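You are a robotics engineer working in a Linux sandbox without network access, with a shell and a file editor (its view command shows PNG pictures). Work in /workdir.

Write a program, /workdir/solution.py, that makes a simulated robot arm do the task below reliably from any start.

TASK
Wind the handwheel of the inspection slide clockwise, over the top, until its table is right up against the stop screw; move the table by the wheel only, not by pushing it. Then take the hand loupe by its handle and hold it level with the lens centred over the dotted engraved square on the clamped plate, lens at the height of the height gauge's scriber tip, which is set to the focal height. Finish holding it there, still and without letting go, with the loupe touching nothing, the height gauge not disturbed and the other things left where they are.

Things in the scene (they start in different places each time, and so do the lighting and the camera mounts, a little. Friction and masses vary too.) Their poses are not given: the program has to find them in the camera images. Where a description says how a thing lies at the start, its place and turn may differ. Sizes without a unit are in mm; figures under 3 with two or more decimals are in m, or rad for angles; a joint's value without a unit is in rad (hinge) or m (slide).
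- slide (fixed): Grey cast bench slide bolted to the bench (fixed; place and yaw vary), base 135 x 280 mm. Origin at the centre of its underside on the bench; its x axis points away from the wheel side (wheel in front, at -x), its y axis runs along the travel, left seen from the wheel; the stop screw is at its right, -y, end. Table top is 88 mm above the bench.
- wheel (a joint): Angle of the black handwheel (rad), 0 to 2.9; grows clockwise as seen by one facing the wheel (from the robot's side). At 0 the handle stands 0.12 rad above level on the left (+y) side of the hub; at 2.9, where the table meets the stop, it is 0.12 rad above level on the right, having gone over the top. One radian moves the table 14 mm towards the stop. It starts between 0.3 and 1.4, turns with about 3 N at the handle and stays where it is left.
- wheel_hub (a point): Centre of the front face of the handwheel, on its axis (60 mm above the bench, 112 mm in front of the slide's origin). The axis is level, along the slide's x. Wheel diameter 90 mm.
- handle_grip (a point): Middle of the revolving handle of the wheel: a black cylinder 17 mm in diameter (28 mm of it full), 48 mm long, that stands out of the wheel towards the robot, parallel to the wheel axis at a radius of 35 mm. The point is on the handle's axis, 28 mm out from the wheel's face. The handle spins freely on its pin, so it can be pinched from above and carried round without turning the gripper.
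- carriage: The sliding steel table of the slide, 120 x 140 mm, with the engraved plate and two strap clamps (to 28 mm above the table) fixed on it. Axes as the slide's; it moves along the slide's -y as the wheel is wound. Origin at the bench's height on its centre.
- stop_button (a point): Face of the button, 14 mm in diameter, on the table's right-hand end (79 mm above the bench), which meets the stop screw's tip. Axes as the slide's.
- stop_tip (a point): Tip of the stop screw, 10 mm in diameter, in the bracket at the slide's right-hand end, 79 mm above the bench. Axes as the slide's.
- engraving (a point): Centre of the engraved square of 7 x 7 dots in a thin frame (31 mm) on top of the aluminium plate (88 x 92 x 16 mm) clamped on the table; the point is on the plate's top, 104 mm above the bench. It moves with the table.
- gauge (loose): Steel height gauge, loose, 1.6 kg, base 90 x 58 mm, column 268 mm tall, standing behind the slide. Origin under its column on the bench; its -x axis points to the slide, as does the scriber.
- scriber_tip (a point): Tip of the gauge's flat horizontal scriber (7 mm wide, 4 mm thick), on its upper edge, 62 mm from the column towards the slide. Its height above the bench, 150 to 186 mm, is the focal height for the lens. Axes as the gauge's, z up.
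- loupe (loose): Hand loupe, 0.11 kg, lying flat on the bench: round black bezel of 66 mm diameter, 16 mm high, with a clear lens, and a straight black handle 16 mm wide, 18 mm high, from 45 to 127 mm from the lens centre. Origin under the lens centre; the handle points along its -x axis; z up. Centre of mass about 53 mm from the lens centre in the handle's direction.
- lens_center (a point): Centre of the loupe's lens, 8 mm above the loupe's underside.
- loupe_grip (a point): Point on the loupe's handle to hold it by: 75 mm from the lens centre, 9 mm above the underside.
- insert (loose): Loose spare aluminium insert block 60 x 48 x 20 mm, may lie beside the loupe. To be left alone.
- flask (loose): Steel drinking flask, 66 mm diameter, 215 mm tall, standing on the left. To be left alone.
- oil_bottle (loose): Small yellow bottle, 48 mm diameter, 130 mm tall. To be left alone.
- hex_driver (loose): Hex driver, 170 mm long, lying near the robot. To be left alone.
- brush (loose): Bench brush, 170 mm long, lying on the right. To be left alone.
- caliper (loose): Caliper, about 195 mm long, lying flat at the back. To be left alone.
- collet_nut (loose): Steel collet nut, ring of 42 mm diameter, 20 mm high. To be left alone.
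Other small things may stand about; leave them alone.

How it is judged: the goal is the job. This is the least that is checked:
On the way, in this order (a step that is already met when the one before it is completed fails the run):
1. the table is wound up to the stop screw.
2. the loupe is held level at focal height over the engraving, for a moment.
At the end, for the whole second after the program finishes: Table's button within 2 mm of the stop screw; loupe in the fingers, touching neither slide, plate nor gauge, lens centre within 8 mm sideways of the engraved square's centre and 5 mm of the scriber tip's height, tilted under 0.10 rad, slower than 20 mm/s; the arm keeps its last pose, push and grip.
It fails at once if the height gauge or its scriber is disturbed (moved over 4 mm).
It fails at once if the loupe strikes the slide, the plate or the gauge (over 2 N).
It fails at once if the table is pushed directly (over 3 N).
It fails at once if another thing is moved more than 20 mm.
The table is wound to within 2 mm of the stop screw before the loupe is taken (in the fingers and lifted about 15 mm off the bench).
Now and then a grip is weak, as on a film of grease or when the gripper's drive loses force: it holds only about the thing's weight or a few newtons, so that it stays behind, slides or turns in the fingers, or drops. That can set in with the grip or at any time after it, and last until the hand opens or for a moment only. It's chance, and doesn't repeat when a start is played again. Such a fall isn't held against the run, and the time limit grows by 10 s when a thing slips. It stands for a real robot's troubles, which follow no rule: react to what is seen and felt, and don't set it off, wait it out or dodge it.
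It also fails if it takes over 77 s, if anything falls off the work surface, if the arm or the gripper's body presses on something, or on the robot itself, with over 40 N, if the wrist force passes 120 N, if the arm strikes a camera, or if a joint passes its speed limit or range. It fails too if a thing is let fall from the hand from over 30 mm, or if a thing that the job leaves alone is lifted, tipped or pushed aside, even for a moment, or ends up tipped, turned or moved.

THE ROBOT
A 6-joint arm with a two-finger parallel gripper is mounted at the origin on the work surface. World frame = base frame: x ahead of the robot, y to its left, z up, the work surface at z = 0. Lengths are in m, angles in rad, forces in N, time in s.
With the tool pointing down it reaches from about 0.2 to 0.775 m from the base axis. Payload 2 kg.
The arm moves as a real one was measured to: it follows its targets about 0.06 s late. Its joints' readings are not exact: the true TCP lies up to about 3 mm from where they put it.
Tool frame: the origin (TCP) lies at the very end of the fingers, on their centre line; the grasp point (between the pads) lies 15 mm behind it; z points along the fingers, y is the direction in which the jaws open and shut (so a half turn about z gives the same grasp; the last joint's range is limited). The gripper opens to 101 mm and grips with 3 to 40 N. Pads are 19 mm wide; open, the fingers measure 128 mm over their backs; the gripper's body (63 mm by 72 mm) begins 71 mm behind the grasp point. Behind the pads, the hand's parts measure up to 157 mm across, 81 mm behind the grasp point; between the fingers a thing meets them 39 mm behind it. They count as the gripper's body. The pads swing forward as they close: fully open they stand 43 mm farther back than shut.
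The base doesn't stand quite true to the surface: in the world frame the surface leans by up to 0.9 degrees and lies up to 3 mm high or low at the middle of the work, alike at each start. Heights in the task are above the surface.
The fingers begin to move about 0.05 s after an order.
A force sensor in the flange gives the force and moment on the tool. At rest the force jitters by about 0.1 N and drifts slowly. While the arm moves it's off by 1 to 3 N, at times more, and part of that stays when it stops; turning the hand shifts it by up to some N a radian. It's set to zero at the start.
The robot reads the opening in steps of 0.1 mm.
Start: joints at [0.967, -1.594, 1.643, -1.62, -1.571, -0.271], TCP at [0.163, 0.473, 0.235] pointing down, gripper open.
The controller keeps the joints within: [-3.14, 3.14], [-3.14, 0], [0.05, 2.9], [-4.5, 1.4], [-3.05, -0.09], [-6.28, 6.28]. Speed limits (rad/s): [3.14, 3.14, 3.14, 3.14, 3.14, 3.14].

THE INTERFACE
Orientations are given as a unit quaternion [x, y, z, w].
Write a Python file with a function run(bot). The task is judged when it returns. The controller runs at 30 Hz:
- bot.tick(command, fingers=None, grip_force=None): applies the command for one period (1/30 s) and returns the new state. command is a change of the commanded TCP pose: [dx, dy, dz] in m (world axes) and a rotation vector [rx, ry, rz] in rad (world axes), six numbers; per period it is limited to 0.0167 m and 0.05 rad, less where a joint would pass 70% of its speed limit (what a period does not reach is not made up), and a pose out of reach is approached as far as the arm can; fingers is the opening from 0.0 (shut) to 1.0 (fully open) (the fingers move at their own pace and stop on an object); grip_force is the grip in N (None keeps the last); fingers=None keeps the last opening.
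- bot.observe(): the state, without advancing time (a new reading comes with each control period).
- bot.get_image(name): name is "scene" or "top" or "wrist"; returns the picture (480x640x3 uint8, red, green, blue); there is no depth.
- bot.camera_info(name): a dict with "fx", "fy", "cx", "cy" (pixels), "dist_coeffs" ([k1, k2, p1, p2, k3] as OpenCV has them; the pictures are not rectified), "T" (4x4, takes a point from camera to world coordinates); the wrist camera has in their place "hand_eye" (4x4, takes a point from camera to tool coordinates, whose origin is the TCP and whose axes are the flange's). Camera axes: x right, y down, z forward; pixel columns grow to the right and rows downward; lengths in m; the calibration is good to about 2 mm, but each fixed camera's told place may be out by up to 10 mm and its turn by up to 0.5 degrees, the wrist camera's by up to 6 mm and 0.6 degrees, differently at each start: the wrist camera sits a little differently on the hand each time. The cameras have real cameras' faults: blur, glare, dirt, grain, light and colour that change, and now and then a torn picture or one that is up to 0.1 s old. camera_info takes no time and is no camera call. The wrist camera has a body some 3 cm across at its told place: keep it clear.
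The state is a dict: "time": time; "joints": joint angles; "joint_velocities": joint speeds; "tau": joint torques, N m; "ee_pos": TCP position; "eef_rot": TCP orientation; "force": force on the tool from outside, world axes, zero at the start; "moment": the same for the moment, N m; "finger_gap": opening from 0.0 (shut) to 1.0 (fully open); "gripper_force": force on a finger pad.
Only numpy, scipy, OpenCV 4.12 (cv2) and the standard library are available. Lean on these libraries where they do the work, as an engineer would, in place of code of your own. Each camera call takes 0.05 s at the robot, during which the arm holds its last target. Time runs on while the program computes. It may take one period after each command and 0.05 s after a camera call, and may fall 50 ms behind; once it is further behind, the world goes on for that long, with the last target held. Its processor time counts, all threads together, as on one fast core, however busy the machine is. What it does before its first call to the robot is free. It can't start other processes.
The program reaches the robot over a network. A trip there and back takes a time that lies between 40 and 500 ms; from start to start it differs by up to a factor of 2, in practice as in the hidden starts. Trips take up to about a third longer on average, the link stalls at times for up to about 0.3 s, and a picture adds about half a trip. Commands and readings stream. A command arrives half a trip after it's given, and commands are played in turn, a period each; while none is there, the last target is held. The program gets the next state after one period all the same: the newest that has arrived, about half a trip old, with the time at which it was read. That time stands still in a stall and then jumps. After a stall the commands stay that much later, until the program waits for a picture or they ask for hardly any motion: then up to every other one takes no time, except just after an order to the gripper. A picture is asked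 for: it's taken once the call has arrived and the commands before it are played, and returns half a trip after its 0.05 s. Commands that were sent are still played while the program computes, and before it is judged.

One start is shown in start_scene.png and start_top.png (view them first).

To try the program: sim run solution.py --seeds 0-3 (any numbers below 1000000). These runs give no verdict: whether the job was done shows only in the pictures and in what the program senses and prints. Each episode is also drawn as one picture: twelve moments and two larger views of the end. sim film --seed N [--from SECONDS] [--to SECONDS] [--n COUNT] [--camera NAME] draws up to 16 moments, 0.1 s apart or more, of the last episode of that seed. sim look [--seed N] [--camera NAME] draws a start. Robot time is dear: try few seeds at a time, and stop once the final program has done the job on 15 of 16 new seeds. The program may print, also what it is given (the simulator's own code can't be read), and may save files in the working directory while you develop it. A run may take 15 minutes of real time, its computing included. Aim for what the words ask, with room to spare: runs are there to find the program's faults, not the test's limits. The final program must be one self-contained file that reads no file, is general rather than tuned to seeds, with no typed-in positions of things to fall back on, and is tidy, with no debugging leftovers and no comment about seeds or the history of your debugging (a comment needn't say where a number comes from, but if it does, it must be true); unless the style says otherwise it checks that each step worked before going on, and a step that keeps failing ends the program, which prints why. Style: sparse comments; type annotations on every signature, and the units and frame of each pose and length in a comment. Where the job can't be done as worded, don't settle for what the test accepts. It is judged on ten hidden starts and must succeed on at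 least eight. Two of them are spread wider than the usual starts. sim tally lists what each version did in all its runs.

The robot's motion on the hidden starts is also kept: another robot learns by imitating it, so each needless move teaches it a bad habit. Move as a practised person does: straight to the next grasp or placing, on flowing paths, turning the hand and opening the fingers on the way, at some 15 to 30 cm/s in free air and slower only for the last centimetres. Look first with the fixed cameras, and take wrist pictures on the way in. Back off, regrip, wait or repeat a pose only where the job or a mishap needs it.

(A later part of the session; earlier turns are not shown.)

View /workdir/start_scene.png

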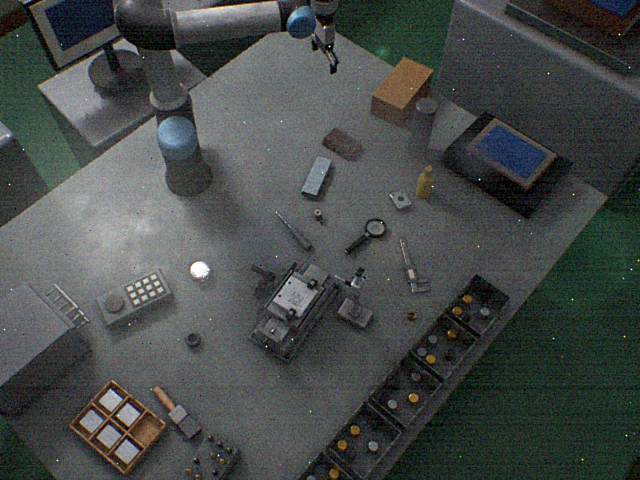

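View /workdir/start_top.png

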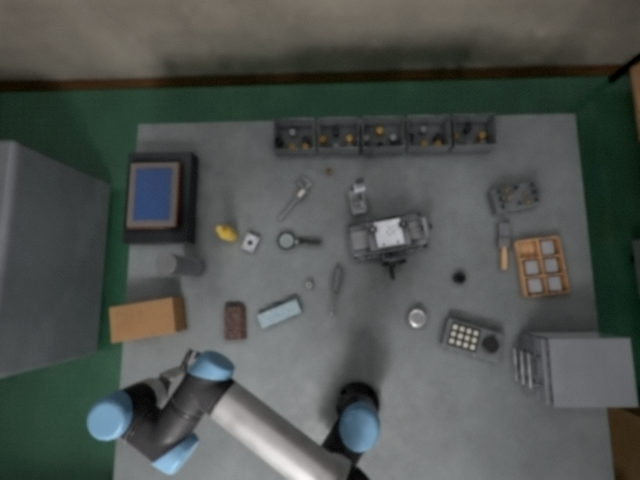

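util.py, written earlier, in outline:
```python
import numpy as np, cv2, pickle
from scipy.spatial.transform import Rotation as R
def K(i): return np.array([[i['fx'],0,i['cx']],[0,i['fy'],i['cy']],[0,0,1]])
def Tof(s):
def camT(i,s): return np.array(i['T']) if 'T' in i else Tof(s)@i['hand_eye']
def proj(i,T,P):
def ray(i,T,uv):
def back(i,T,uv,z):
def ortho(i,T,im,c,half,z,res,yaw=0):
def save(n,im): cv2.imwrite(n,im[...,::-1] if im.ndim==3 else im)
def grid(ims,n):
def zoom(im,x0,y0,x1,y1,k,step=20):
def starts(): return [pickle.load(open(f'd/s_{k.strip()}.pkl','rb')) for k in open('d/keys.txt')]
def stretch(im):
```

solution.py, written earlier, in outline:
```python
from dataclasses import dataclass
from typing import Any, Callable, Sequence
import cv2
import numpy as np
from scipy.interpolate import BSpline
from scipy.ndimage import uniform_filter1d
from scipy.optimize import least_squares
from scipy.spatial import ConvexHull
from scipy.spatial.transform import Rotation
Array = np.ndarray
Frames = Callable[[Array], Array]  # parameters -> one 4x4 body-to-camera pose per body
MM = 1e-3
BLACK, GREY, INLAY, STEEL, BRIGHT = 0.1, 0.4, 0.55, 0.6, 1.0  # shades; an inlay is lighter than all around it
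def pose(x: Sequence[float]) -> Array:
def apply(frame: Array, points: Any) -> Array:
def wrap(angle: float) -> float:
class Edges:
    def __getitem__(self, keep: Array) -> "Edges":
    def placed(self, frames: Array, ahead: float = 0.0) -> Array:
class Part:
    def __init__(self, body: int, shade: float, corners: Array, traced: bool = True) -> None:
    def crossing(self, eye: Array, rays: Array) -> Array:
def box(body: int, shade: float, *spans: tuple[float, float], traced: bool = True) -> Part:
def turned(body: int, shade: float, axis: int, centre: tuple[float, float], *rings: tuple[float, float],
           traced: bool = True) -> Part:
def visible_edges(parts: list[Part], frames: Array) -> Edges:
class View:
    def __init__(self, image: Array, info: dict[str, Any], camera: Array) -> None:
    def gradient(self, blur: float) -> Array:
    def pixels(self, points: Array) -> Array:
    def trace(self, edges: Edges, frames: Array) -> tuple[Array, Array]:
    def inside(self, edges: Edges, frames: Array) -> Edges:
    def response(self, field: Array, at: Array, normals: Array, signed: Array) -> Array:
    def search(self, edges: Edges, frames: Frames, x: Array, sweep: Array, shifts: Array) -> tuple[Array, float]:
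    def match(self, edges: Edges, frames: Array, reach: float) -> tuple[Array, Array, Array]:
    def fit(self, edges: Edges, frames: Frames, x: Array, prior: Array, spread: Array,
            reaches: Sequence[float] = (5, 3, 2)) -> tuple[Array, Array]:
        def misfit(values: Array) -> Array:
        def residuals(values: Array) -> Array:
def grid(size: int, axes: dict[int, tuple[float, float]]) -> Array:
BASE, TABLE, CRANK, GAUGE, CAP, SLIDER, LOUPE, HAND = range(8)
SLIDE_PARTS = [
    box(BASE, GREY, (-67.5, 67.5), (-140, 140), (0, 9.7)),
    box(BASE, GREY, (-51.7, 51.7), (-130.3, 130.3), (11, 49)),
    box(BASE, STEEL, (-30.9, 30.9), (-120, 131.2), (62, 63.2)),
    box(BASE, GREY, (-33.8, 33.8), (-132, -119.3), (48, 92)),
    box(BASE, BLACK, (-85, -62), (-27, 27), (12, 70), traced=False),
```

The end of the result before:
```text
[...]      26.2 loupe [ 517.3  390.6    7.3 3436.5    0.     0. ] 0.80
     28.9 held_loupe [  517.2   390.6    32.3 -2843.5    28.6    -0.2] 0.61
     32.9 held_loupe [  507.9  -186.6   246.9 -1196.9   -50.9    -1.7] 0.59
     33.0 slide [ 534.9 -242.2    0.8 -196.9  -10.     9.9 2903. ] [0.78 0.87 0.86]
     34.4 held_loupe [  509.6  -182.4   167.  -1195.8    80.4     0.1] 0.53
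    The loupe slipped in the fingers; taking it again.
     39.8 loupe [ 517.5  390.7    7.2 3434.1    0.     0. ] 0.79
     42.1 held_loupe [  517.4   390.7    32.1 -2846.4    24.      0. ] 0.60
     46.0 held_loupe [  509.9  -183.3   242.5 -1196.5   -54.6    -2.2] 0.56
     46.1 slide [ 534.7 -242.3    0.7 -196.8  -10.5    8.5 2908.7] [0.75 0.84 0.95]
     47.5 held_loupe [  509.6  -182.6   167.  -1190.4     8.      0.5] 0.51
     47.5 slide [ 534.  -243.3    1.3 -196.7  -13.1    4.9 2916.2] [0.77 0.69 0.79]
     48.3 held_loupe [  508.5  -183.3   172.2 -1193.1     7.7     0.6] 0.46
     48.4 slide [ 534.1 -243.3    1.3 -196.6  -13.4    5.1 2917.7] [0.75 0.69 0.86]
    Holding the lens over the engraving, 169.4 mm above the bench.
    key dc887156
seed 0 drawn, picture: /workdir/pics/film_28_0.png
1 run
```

```bash
cd /workdir; cat >> util.py <<'E'
def rec(k): return pickle.load(open(f'/workdir/d/r_{KEYS[k] if isinstance(k,int) else k}.pkl','rb'))
def dump(D,t0,t1,every=2):
    for c,f,g,s in [l for l in D['log'] if t0<=l[3]['time']<=t1][::every]: print(f"{s['time']:.2f}",(s['ee_pos']*1e3).round(1),(c[:3]*1e3).round(1),'F',s['force'].round(1),'M',s['moment'].round(3),f"gap {s['finger_gap']*101:.1f} {s['gripper_force']:.1f}",round(f,2))
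E
python3 -c "
from util import *
import solution as S
D=rec(0);dump(D,7,10.2);print();dump(D,26.2,29.5,3)
out=[]
for n,i,x0,r in D['ev']:
    if n in('held_loupe',):
        _,im,s=D['im'][i];sh=S.Shot(im,D['info']['wrist'],Tof(s),D['he'],s['finger_gap']);out.append(overlay(sh,r[0],S.LOUPE_PARTS,im,3)[:900,600:1240])
save('m.png',grid(out[:6],3))
"
```

View /workdir/m.png

```text
7.07 [ 399.3 -189.3  139.9] [0. 0. 0.] F [ 5.5 -6.5  0.2] M [-0.23  -0.208 -0.071] gap 40.0 0.0 0.4
7.14 [ 399.3 -189.2  139.9] [ 0.  -0.  -0.4] F [ 5.6 -6.6  0.3] M [-0.217 -0.222 -0.081] gap 40.0 0.0 0.4
7.20 [ 399.3 -189.3  139.9] [ 0.  -0.  -1.4] F [ 5.5 -6.3  0. ] M [-0.222 -0.211 -0.069] gap 40.0 0.0 0.4
7.27 [ 399.3 -189.3  139.5] [ 0.1 -0.  -2.9] F [ 5.2 -6.4  0.3] M [-0.213 -0.215 -0.075] gap 40.0 0.0 0.4
7.33 [ 399.5 -189.3  138. ] [ 0.1 -0.  -4.3] F [ 5.4 -6.7  0.7] M [-0.231 -0.211 -0.076] gap 40.0 0.0 0.4
7.41 [ 399.7 -189.5  133.3] [ 0.1 -0.  -4.8] F [ 5.  -6.4  1.5] M [-0.234 -0.214 -0.077] gap 40.0 0.0 0.4
7.47 [ 399.8 -189.5  126.2] [ 0.1 -0.  -4.4] F [ 5.2 -6.2  0.4] M [-0.21  -0.19  -0.076] gap 40.0 0.0 0.4
7.53 [ 400.1 -189.6  118.9] [ 0.  -0.  -3.6] F [ 5.5 -6.3  0.7] M [-0.234 -0.225 -0.083] gap 40.0 0.0 0.4
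7.59 [ 400.1 -189.6  110.7] [ 0.  -0.  -2.9] F [ 5.4 -6.6 -0.1] M [-0.229 -0.222 -0.071] gap 40.0 0.0 0.4
7.67 [ 400.2 -189.5  100.3] [ 0.  -0.  -2.4] F [ 4.7 -6.6 -0.1] M [-0.22  -0.214 -0.066] gap 40.0 0.0 0.4
7.73 [ 400.2 -189.5   94.5] [ 0.  -0.  -1.7] F [ 5.2 -6.   0.3] M [-0.222 -0.222 -0.076] gap 40.0 0.0 0.4
7.80 [ 400.3 -189.6   89. ] [ 0.  -0.  -0.8] F [ 5.6 -6.3  0.2] M [-0.236 -0.213 -0.072] gap 40.0 0.0 0.4
7.88 [ 400.3 -189.6   84.2] [ 0.  -0.  -0.1] F [ 5.5 -6.2  0. ] M [-0.227 -0.217 -0.075] gap 40.0 0.0 0.4
7.94 [ 400.3 -189.6   81.8] [0. 0. 0.] F [ 5.2 -6.5  0.1] M [-0.239 -0.219 -0.076] gap 40.0 0.0 0.4
8.01 [ 400.3 -189.6   80.8] [0. 0. 0.] F [ 5.2 -6.8  0.4] M [-0.223 -0.211 -0.074] gap 40.0 0.0 0.0
8.07 [ 400.3 -189.6   80.7] [0. 0. 0.] F [ 5.2 -6.6  0.5] M [-0.226 -0.221 -0.069] gap 40.0 0.0 0.0
8.14 [ 400.4 -189.6   80.8] [0. 0. 0.] F [ 5.4 -6.6  0.6] M [-0.23  -0.215 -0.068] gap 34.9 0.0 0.0
8.19 [ 400.4 -189.6   80.8] [0. 0. 0.] F [ 5.5 -6.6  0.6] M [-0.227 -0.219 -0.067] gap 28.6 0.0 0.0
8.27 [ 400.4 -189.6   80.8] [0. 0. 0.] F [ 5.3 -6.4  0.4] M [-0.224 -0.212 -0.071] gap 19.0 0.0 0.0
8.33 [ 400.3 -189.8   80.9] [0. 0. 0.] F [ 4.2 -7.3  2.6] M [-0.345  0.187 -0.04 ] gap 16.2 15.9 0.0
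8.40 [ 400.3 -189.8   80.9] [-0.  -0.1  0. ] F [ 4.2 -7.2  2.2] M [-0.329  0.137 -0.035] gap 16.2 15.8 0.0
8.47 [ 400.3 -189.8   80.9] [-0.2 -0.8  0. ] F [ 4.  -7.   2.4] M [-0.33   0.132 -0.034] gap 16.2 15.8 0.0
8.52 [ 400.3 -189.8   80.9] [-0.3 -1.7 -0. ] F [ 4.1 -6.8  2.1] M [-0.27   0.127 -0.037] gap 16.2 15.8 0.0
8.59 [ 400.3 -190.1   80.9] [-0.4 -2.2 -0.2] F [ 5.  -2.1  3. ] M [ 1.133 -0.098 -0.012] gap 16.2 16.0 0.0
8.68 [ 399.9 -191.8   81. ] [-0.4 -2.2 -0.5] F [ 3.4 -3.   5.4] M [ 0.904  0.4   -0.026] gap 16.2 16.3 0.0
8.73 [ 399.6 -193.6   81.1] [-0.4 -2.1 -0.8] F [ 3.4 -0.4  9.2] M [ 1.529  0.638 -0.033] gap 16.2 16.7 0.0
8.78 [ 399.  -196.7   81. ] [-0.4 -2.  -1.1] F [ 1.9 -1.5 11.4] M [ 1.205  1.155 -0.027] gap 16.2 17.0 0.0
8.88 [ 397.8 -203.2   80. ] [-0.4 -1.8 -1.4] F [ 0.  -4.3 11.2] M [ 0.425  1.441 -0.047] gap 16.2 17.0 0.0
8.94 [ 396.9 -207.7   78.5] [-0.3 -1.6 -1.6] F [-0.6 -6.3 11.7] M [-0.123  1.543 -0.053] gap 16.2 17.0 0.0
9.00 [ 396.2 -211.5   76.7] [-0.3 -1.4 -1.8] F [-0.4 -7.7 11.8] M [-0.557  1.573 -0.062] gap 16.2 17.0 0.0
9.07 [ 395.3 -215.9   73.7] [-0.2 -1.1 -1.9] F [-0.3 -9.2 11. ] M [-1.057  1.571 -0.075] gap 16.2 16.9 0.0
9.13 [ 394.7 -219.    71. ] [-0.1 -0.8 -1.7] F [ -0.1 -10.   10.4] M [-1.399  1.558 -0.08 ] gap 16.2 16.8 0.0
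9.20 [ 394.1 -222.    67.5] [-0.1 -0.5 -1.5] F [  0.1 -11.7   8.9] M [-1.774  1.508 -0.081] gap 16.2 16.7 0.0
9.28 [ 393.6 -224.7   63.2] [-0.1 -0.3 -1.2] F [  0.3 -12.    8.1] M [-2.041  1.423 -0.079] gap 16.2 16.5 0.0
9.34 [ 393.2 -226.4   59.7] [-0.  -0.2 -1. ] F [  1.  -12.6   6.3] M [-2.219  1.317 -0.087] gap 16.2 16.4 0.0
9.41 [ 393.  -227.6   56.7] [-0.  -0.1 -0.8] F [  0.4 -13.4   6. ] M [-2.4    1.24  -0.086] gap 16.2 16.3 0.0
9.45 [ 393.  -228.1   55. ] [-0.  -0.  -0.5] F [  1.1 -13.8   5.2] M [-2.556  1.125 -0.081] gap 16.2 16.2 0.0
9.53 [ 392.9 -228.7   52.2] [-0.  -0.  -0.1] F [  1.7 -14.4   4. ] M [-2.685  1.063 -0.095] gap 16.2 16.1 0.0
9.61 [ 392.8 -229.    50.3] [0. 0. 0.] F [ -0.9 -12.1  15.3] M [-1.927  1.869 -0.079] gap 16.2 17.4 0.0
9.68 [ 392.9 -229.2   49.8] [0. 0. 0.] F [-7.3 -6.4 29.8] M [-0.124  3.739 -0.076] gap 16.2 19.1 0.4
9.73 [ 392.9 -229.2   49.7] [0. 0. 0.] F [-8.5 -5.  31.8] M [ 0.214  4.135 -0.084] gap 16.2 19.4 0.4
9.80 [ 393.1 -228.7   49.3] [0. 0. 0.] F [ 5.4 -6.3 -0. ] M [-0.192 -0.208 -0.074] gap 19.2 0.0 0.4
9.86 [ 393.1 -228.    48.6] [0. 0. 0.] F [ 4.9 -6.6  0.3] M [-0.205 -0.209 -0.07 ] gap 26.4 0.0 0.4
9.94 [ 393.  -227.9   48.4] [0. 0. 0.] F [ 5.5 -6.7  0.6] M [-0.233 -0.208 -0.075] gap 37.1 0.0 0.4

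26.23 [514.3 395.6  85. ] [0. 0. 0.] F [-6.9 -9.4  0.8] M [-0.324  0.232 -0.079] gap 35.9 0.0 0.36
26.32 [514.3 395.6  85. ] [ 0.1 -0.1 -0.8] F [-7.1 -9.6  0.6] M [-0.326  0.231 -0.077] gap 35.9 0.0 0.36
26.42 [514.5 395.5  84.5] [ 0.2 -0.3 -2.8] F [-7.  -9.8  1. ] M [-0.331  0.237 -0.079] gap 35.9 0.0 0.36
26.52 [514.6 395.1  81.1] [ 0.3 -0.5 -5.1] F [-7.4 -9.  -0. ] M [-0.345  0.265 -0.07 ] gap 35.9 0.0 0.36
26.62 [515.4 394.5  73.5] [ 0.3 -0.4 -5.9] F [-7.7 -8.9  1.5] M [-0.305  0.232 -0.074] gap 35.9 0.0 0.36
26.70 [516.  393.3  61.1] [ 0.1 -0.2 -4.7] F [-7.4 -8.6  0.8] M [-0.311  0.234 -0.076] gap 35.9 0.0 0.36
26.82 [516.7 391.6  39.5] [ 0.1 -0.1 -3.5] F [-8.3 -9.7 -0.2] M [-0.329  0.232 -0.07 ] gap 35.9 0.0 0.36
26.92 [516.9 391.   26.7] [ 0.  -0.  -2.6] F [-7.2 -8.8 -0.2] M [-0.308  0.231 -0.076] gap 35.9 0.0 0.36
26.92 [516.9 391.   26.7] [ 0.  -0.  -1.6] F [-7.2 -8.8 -0.2] M [-0.308  0.231 -0.076] gap 35.9 0.0 0.36
26.92 [516.9 391.   26.7] [ 0.  -0.  -0.3] F [-7.2 -8.8 -0.2] M [-0.308  0.231 -0.076] gap 35.9 0.0 0.36
27.23 [517.5 390.8  13.2] [0. 0. 0.] F [-7.2 -8.9  1.9] M [-0.282  0.204 -0.064] gap 35.9 0.0 0.0
27.32 [517.4 390.6   7. ] [0. 0. 0.] F [-6.7 -8.5  0.1] M [-0.307  0.226 -0.066] gap 35.9 0.0 0.0
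27.42 [517.2 390.5   3.7] [0. 0. 0.] F [-7.2 -9.   0.5] M [-0.304  0.232 -0.07 ] gap 35.9 0.0 0.0
27.52 [517.3 390.6   3.2] [0. 0. 0.] F [-7.1 -8.9  0.6] M [-0.302  0.225 -0.075] gap 31.9 0.0 0.0
27.62 [517.3 390.6   3.3] [0. 0. 0.] F [-7.1 -9.1  0.8] M [-0.295  0.232 -0.078] gap 19.3 0.0 0.0
27.73 [517.6 390.7   3.7] [0. 0. 0.] F [-7.5 -9.2  3.6] M [-0.358  0.291 -0.063] gap 14.3 32.1 0.0
27.81 [517.6 390.7   3.7] [0.  0.  0.4] F [-7.1 -9.1  3.7] M [-0.367  0.285 -0.057] gap 14.3 32.1 0.0
27.93 [517.6 390.7   3.7] [0. 0. 2.] F [-7.6 -9.4  3.7] M [-0.362  0.291 -0.064] gap 14.3 32.1 0.0
28.02 [517.6 390.7   3.7] [0.  0.  3.4] F [-7.5 -9.   3.4] M [-0.37   0.283 -0.054] gap 14.3 32.1 0.0
28.12 [517.3 390.6   3.9] [0.  0.  2.1] F [-7.6 -9.  -1.1] M [-0.3    0.222 -0.074] gap 14.3 31.6 0.0
28.23 [517.  390.4   8.2] [0.  0.  0.4] F [-7.5 -9.1 -2.1] M [-0.296  0.209 -0.076] gap 14.3 31.6 0.0
28.32 [517.2 390.5  16.8] [0. 0. 0.] F [-7.6 -8.8 -1.5] M [-0.291  0.211 -0.08 ] gap 14.3 31.6 0.0
28.42 [517.4 390.7  25.4] [0. 0. 0.] F [-8.  -9.  -0.2] M [-0.292  0.215 -0.077] gap 14.3 31.6 0.0
29.00 [517.3 390.6  28.2] [-0.  -0.   0.3] F [-6.6 -9.  -1.5] M [-0.283  0.203 -0.075] gap 14.3 31.6 0.0
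29.10 [517.2 390.5  28.3] [-0.  -0.   1.7] F [-7.1 -9.1 -1.6] M [-0.298  0.209 -0.072] gap 14.3 31.6 0.0
29.20 [517.1 390.5  30.1] [-0.  -0.1  4. ] F [-7.1 -9.6 -2.1] M [-0.293  0.212 -0.074] gap 14.3 31.6 0.0
29.29 [517.  390.4  36.4] [-0.  -0.3  6.4] F [-7.6 -9.6 -2.3] M [-0.288  0.229 -0.072] gap 14.3 31.6 0.0
29.39 [517.  390.   50.1] [-0.  -0.8  8.4] F [-7.9 -8.7 -2.6] M [-0.27   0.219 -0.08 ] gap 14.3 31.6 0.0
29.50 [517.  388.5  72.7] [-0.  -1.5  9.1] F [-8.2 -7.7 -1.8] M [-0.297  0.303 -0.076] gap 14.3 31.6 0.0
```

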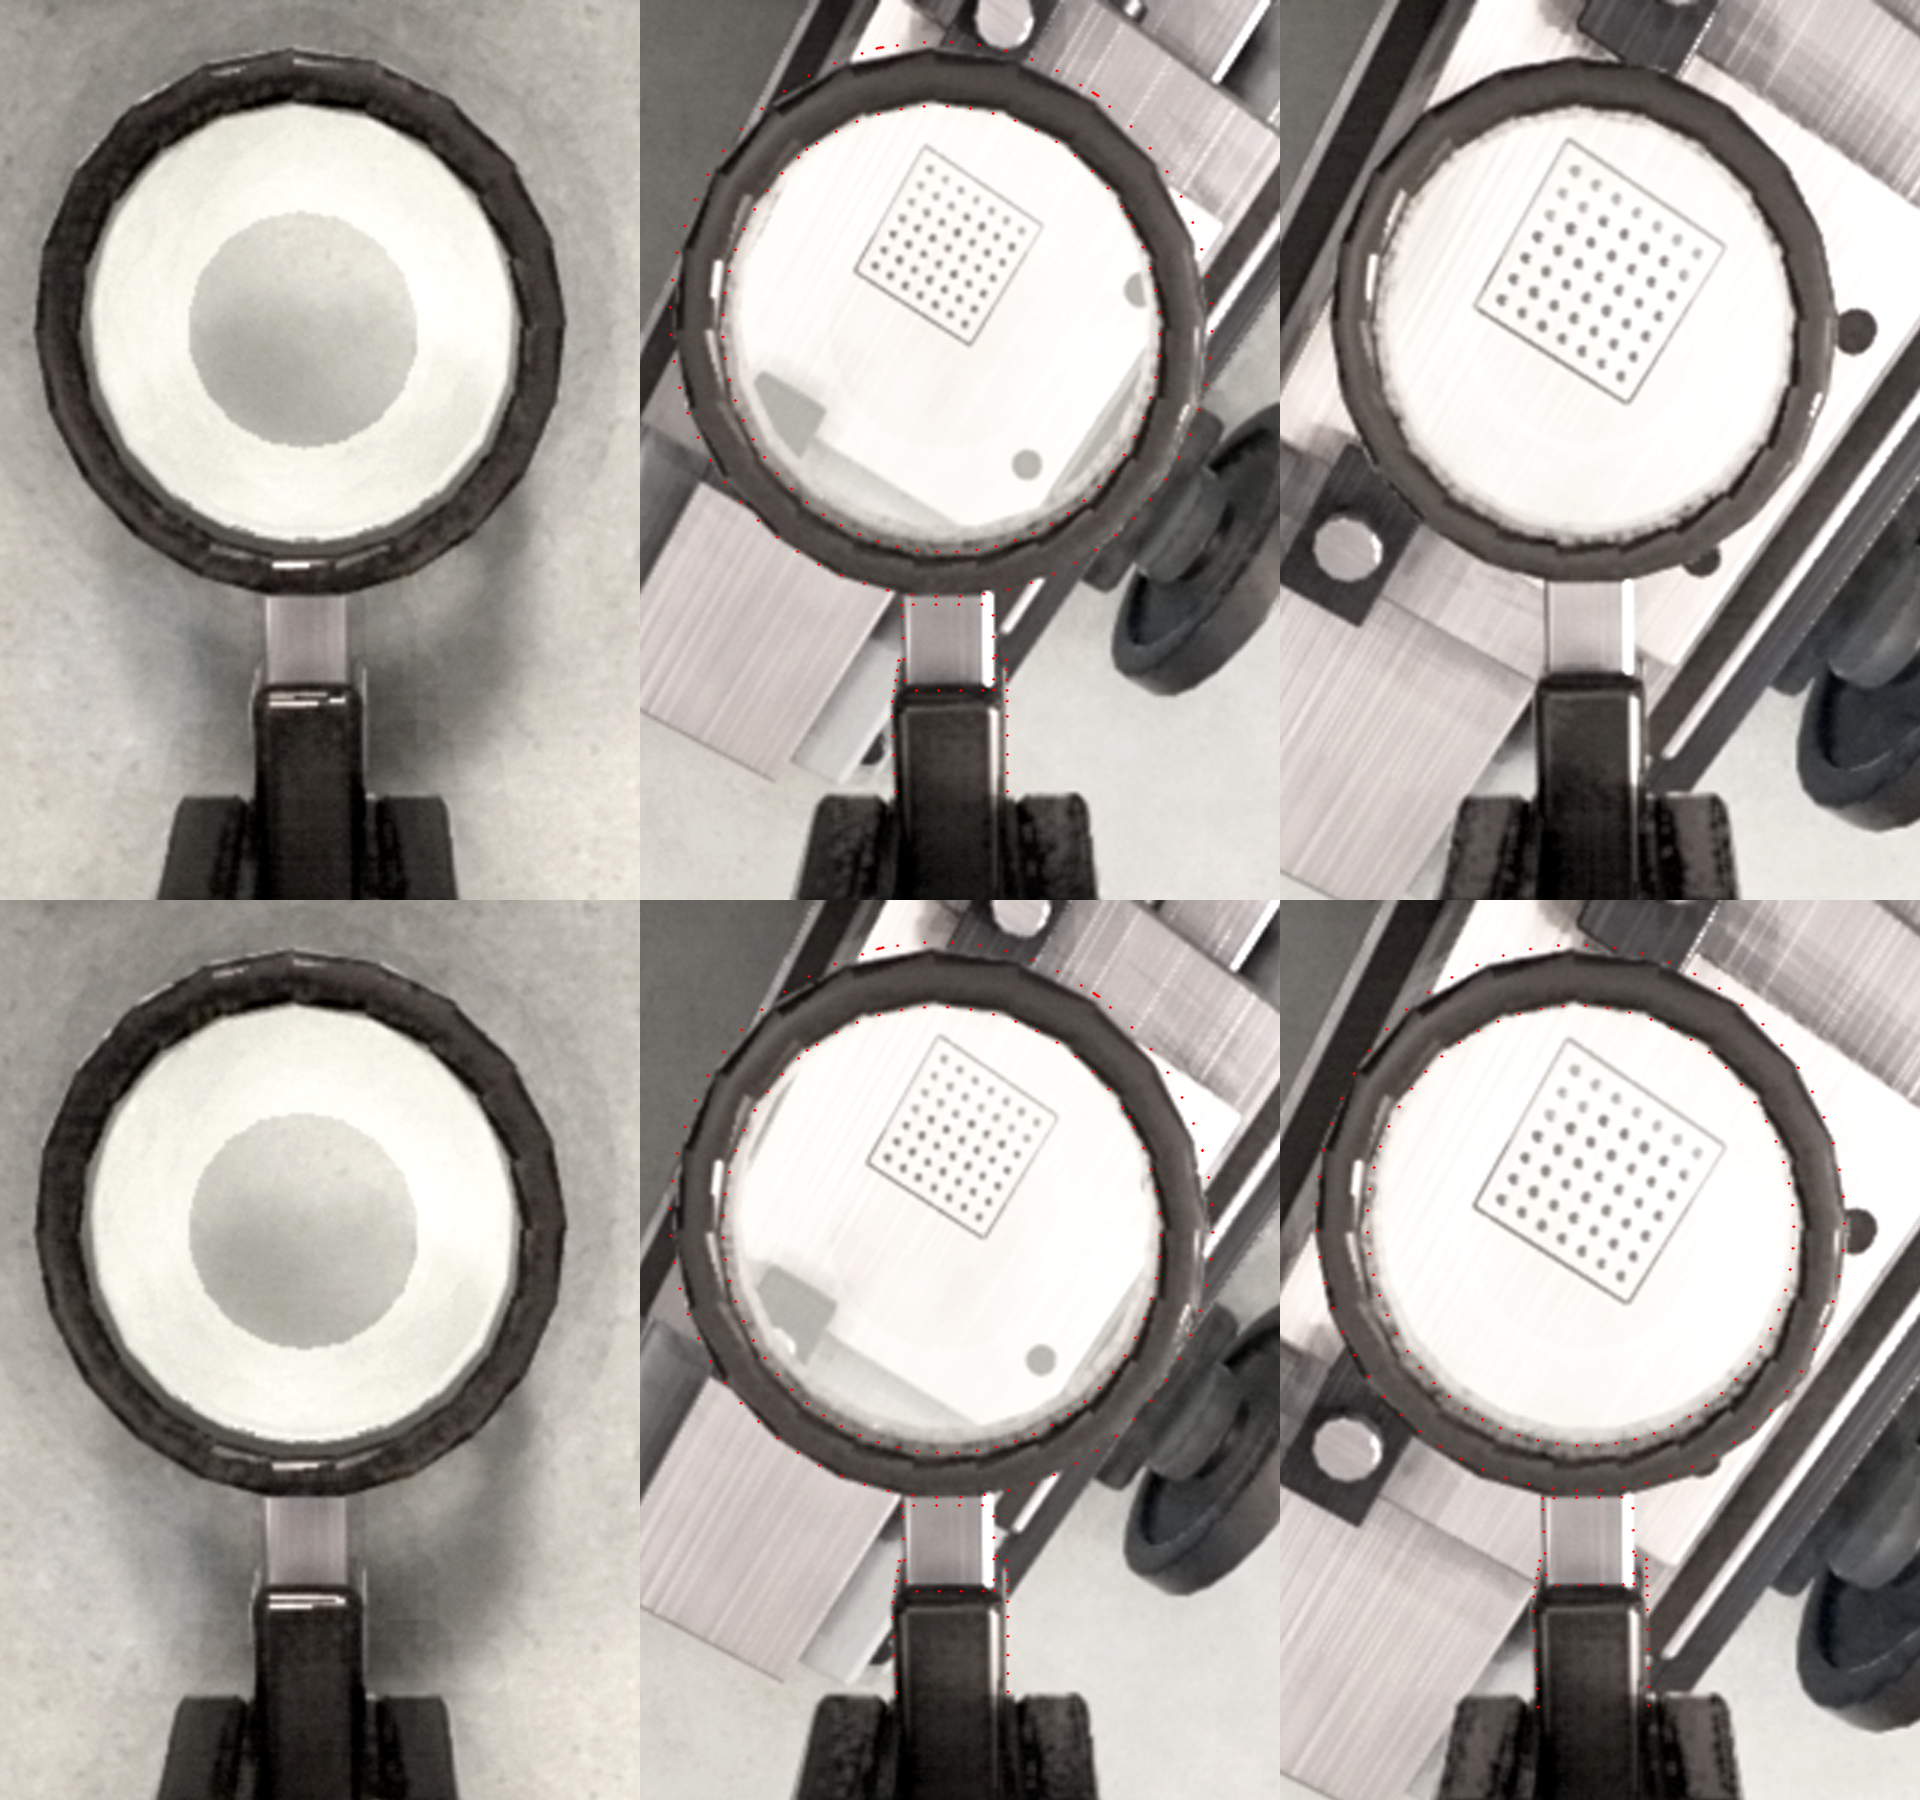

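```bash
cd /workdir; python3 -c "
from util import *
D=rec(0);dump(D,32,35,2);print();dump(D,36.5,39.8,4)
"
```

View /workdir/pics/film_28_0.png

```text
32.00 [509.  -80.6 242.5] [-0.1 -7.1  0. ] F [ -0.1 -12.2  -1.2] M [-0.378 -0.032 -0.115] gap 14.3 31.5 0.0
32.06 [508.9 -94.4 242.6] [-0.1 -6.   0. ] F [  0.3 -11.2  -0.4] M [-0.388 -0.052 -0.118] gap 14.3 31.5 0.0
32.12 [ 508.7 -110.2  242.6] [-0.1 -4.6  0. ] F [  0.5 -11.4  -0.5] M [-0.382 -0.054 -0.113] gap 14.3 31.5 0.0
32.19 [ 508.5 -125.9  242.6] [-0.  -3.3  0. ] F [  0.9 -11.9  -0.8] M [-0.383 -0.049 -0.113] gap 14.3 31.5 0.0
32.24 [ 508.3 -137.4  242.6] [-0. -2.  0.] F [  1.3 -12.1  -1.7] M [-0.444 -0.065 -0.109] gap 14.3 31.5 0.0
32.33 [ 508.1 -156.4  242.5] [-0.  -0.9  0. ] F [  1.5 -13.   -1.9] M [-0.487 -0.083 -0.11 ] gap 14.3 31.5 0.0
32.38 [ 507.9 -165.   242.5] [-0.  -0.2  0. ] F [  2.1 -12.8  -1.2] M [-0.504 -0.094 -0.11 ] gap 14.3 31.5 0.0
32.46 [ 507.8 -175.   242.5] [0. 0. 0.] F [  1.4 -11.9  -0.3] M [-0.481 -0.085 -0.108] gap 14.3 31.5 0.0
32.52 [ 507.7 -180.5  242.5] [0. 0. 0.] F [  1.9 -12.3  -1. ] M [-0.503 -0.084 -0.11 ] gap 14.3 31.5 0.0
33.00 [ 507.7 -186.2  242.5] [0. 0. 0.] F [  1.9 -11.6  -0.5] M [-0.366 -0.093 -0.111] gap 13.7 38.7 0.0
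33.06 [ 507.7 -186.2  242.5] [ 0.   0.  -0.4] F [  1.6 -11.7  -0.8] M [-0.37  -0.089 -0.107] gap 13.7 38.7 0.0
33.13 [ 507.7 -186.2  242.5] [ 0.   0.1 -1.4] F [  2.1 -11.5  -0.9] M [-0.367 -0.083 -0.106] gap 13.7 38.7 0.0
33.20 [ 507.7 -186.1  242.1] [ 0.1  0.1 -2.9] F [  2.  -11.8  -0.3] M [-0.377 -0.094 -0.113] gap 13.7 38.7 0.0
33.26 [ 507.8 -186.1  240.6] [ 0.1  0.2 -4.4] F [  2.6 -11.7  -0.2] M [-0.386 -0.08  -0.11 ] gap 13.7 38.7 0.0
33.33 [ 508.  -186.   236.6] [ 0.1  0.3 -5.6] F [  2.7 -12.    0.2] M [-0.391 -0.101 -0.115] gap 13.7 38.7 0.0
33.40 [ 508.3 -185.6  228.3] [ 0.2  0.3 -5.8] F [  2.  -11.9   0.3] M [-0.406 -0.097 -0.116] gap 13.7 38.7 0.0
33.45 [ 508.5 -185.3  220.7] [ 0.1  0.2 -5. ] F [  1.8 -11.2  -0.1] M [-0.384 -0.1   -0.114] gap 13.7 38.7 0.0
33.52 [ 508.7 -184.6  207.8] [ 0.1  0.2 -4.1] F [  1.6 -11.9  -0.4] M [-0.38  -0.098 -0.119] gap 13.7 38.7 0.0
33.58 [ 508.8 -184.1  198. ] [ 0.1  0.2 -3.3] F [  2.1 -12.2  -1. ] M [-0.382 -0.098 -0.109] gap 13.7 38.7 0.0
33.66 [ 509.  -183.6  187.5] [ 0.1  0.1 -2.7] F [  2.6 -12.3  -0.8] M [-0.387 -0.106 -0.112] gap 13.7 38.7 0.0
33.73 [ 509.2 -183.3  180. ] [ 0.1  0.1 -2.2] F [  1.5 -11.7  -0.7] M [-0.381 -0.095 -0.107] gap 13.7 38.7 0.0
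33.80 [ 509.4 -183.   173.2] [ 0.   0.1 -1.3] F [  2.9 -12.4  -0.5] M [-0.385 -0.1   -0.117] gap 13.7 38.7 0.0
33.87 [ 509.5 -182.7  168.5] [ 0.   0.  -0.5] F [  2.  -12.1  -0.9] M [-0.371 -0.08  -0.118] gap 13.7 38.7 0.0
33.93 [ 509.6 -182.6  165.3] [ 0.  0. -0.] F [  2.1 -12.3  -1. ] M [-0.392 -0.103 -0.116] gap 13.7 38.7 0.0
34.00 [ 509.7 -182.5  163.4] [0. 0. 0.] F [  2.4 -12.3  -0.7] M [-0.375 -0.101 -0.115] gap 13.7 38.7 0.0
34.07 [ 509.7 -182.5  162.9] [0. 0. 0.] F [  1.8 -12.   -1.1] M [-0.378 -0.103 -0.113] gap 13.7 38.7 0.0
34.39 [ 509.8 -182.6  163. ] [0. 0. 0.] F [  2.  -11.9  -0.5] M [-0.377 -0.1   -0.113] gap 13.7 38.7 0.0
34.39 [ 509.8 -182.6  163. ] [0.  0.  0.6] F [  2.  -11.9  -0.5] M [-0.377 -0.1   -0.113] gap 13.7 38.7 0.0
34.39 [ 509.8 -182.6  163. ] [0.  0.1 1.7] F [  2.  -11.9  -0.5] M [-0.377 -0.1   -0.113] gap 13.7 38.7 0.0
34.61 [ 509.8 -182.6  163. ] [0.  0.4 3.2] F [  2.  -12.   -0.6] M [-0.385 -0.1   -0.11 ] gap 13.7 38.7 0.0
34.66 [ 509.7 -182.5  163.1] [0.  1.2 4.6] F [  1.9 -11.9  -0.7] M [-0.371 -0.091 -0.11 ] gap 13.7 38.7 0.0
34.74 [ 509.7 -182.4  164.6] [0.  2.6 5.5] F [  2.2 -11.9  -1.2] M [-0.388 -0.098 -0.108] gap 13.7 38.7 0.0
34.81 [ 509.6 -182.1  168.3] [0.  4.5 5.6] F [  2.3 -11.8  -2.1] M [-0.413 -0.08  -0.114] gap 13.7 38.7 0.0
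34.87 [ 509.6 -181.3  173.9] [0.  6.2 4.9] F [  1.9 -11.4  -2.2] M [-0.465 -0.084 -0.117] gap 13.7 38.7 0.0
34.93 [ 509.6 -178.9  182.9] [0.  7.1 3.8] F [  1.9 -12.4  -2.6] M [-0.529 -0.083 -0.113] gap 13.7 38.7 0.0
35.00 [ 509.7 -173.7  193.7] [0.  7.5 2.7] F [  1.7 -14.1  -2.4] M [-0.592 -0.072 -0.112] gap 13.7 38.7 0.0

36.51 [510.9 169.1 238.3] [0.1 7.9 0. ] F [ -3.2 -13.1  -1.1] M [-0.397  0.109 -0.099] gap 13.7 38.7 0.0
36.63 [511.1 198.6 238.3] [ 0.1  7.9 -0.2] F [ -4.7 -12.4  -1.1] M [-0.381  0.142 -0.101] gap 13.7 38.7 0.0
36.77 [511.5 232.2 238.2] [ 0.1  7.8 -1. ] F [ -5.7 -10.8  -0.3] M [-0.379  0.151 -0.099] gap 13.7 38.7 0.0
36.90 [511.9 261.7 237.7] [ 0.1  7.6 -2.3] F [ -5.5 -11.6  -1. ] M [-0.361  0.161 -0.096] gap 13.7 38.7 0.0
37.04 [512.3 295.1 234.3] [ 0.1  7.  -4.2] F [ -5.8 -12.5  -0.8] M [-0.352  0.182 -0.09 ] gap 13.7 38.7 0.0
37.17 [512.7 325.8 226.3] [ 0.1  5.1 -6.9] F [ -6.8 -11.1   0. ] M [-0.318  0.189 -0.081] gap 13.7 38.7 0.0
37.31 [513.1 354.4 211.1] [ 0.   2.1 -8.9] F [ -6.2 -10.6   0. ] M [-0.261  0.201 -0.077] gap 13.7 38.7 0.0
37.42 [513.3 374.5 189.5] [ 0.   0.1 -9.3] F [-6.5 -8.9 -0. ] M [-0.185  0.187 -0.079] gap 13.7 38.7 0.0
37.58 [513.3 387.8 151.5] [ 0.   0.  -9.1] F [-7.  -9.1 -0.7] M [-0.173  0.2   -0.077] gap 13.7 38.7 0.0
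37.71 [513.3 389.4 114.3] [ 0.1  0.  -6.8] F [-6.7 -9.3 -0.5] M [-0.283  0.194 -0.068] gap 13.7 38.7 0.0
37.84 [513.4 389.3  77.7] [ 0.4  0.1 -4.6] F [-7.6 -9.2 -0.5] M [-0.31   0.196 -0.071] gap 13.7 38.7 0.0
37.97 [513.5 389.3  49.5] [ 0.4  0.1 -3. ] F [-7.  -9.1 -1.3] M [-0.294  0.209 -0.074] gap 13.7 38.7 0.0
38.11 [514.7 389.7  28. ] [ 0.1  0.  -1.9] F [-7.4 -9.5 -0.6] M [-0.307  0.213 -0.075] gap 13.7 38.7 0.0
38.23 [516.4 390.2  15.5] [ 0.   0.  -0.2] F [-7.  -9.5 -0.4] M [-0.293  0.17  -0.074] gap 13.7 38.7 0.0
38.35 [517.3 390.5   7.9] [0. 0. 0.] F [-6.2 -8.8  4.3] M [-0.362  0.365 -0.068] gap 13.7 39.2 0.36
38.50 [517.8 390.7   5.3] [0. 0. 0.] F [ -9.8 -10.7  13.5] M [-0.957  1.509 -0.076] gap 13.7 40.4 0.36
38.63 [517.4 390.6   4.5] [0.  0.  0.8] F [-7.5 -9.   0.4] M [-0.307  0.244 -0.086] gap 27.2 0.0 0.36
38.77 [517.4 390.5   4.5] [0.  0.  3.7] F [-7.1 -9.2  0.2] M [-0.306  0.238 -0.082] gap 35.9 0.0 0.36
38.81 [517.3 390.5   4.9] [0.  0.  6.6] F [-7.3 -9.1 -0.1] M [-0.31   0.243 -0.07 ] gap 35.9 0.0 0.36
39.04 [517.2 390.5  23.1] [0.  0.  5.7] F [-7.1 -8.7 -2. ] M [-0.3    0.245 -0.074] gap 35.9 0.0 0.36
39.17 [517.3 390.5  48.2] [0.  0.  2.6] F [-8.2 -8.6 -0.4] M [-0.314  0.246 -0.076] gap 35.9 0.0 0.36
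39.31 [517.6 390.7  71.3] [0.  0.  0.3] F [-7.3 -8.9  0.3] M [-0.298  0.24  -0.071] gap 35.9 0.0 0.36
39.43 [517.6 390.7  81.8] [0. 0. 0.] F [-7.3 -9.4  0.6] M [-0.306  0.241 -0.075] gap 35.9 0.0 0.36
```

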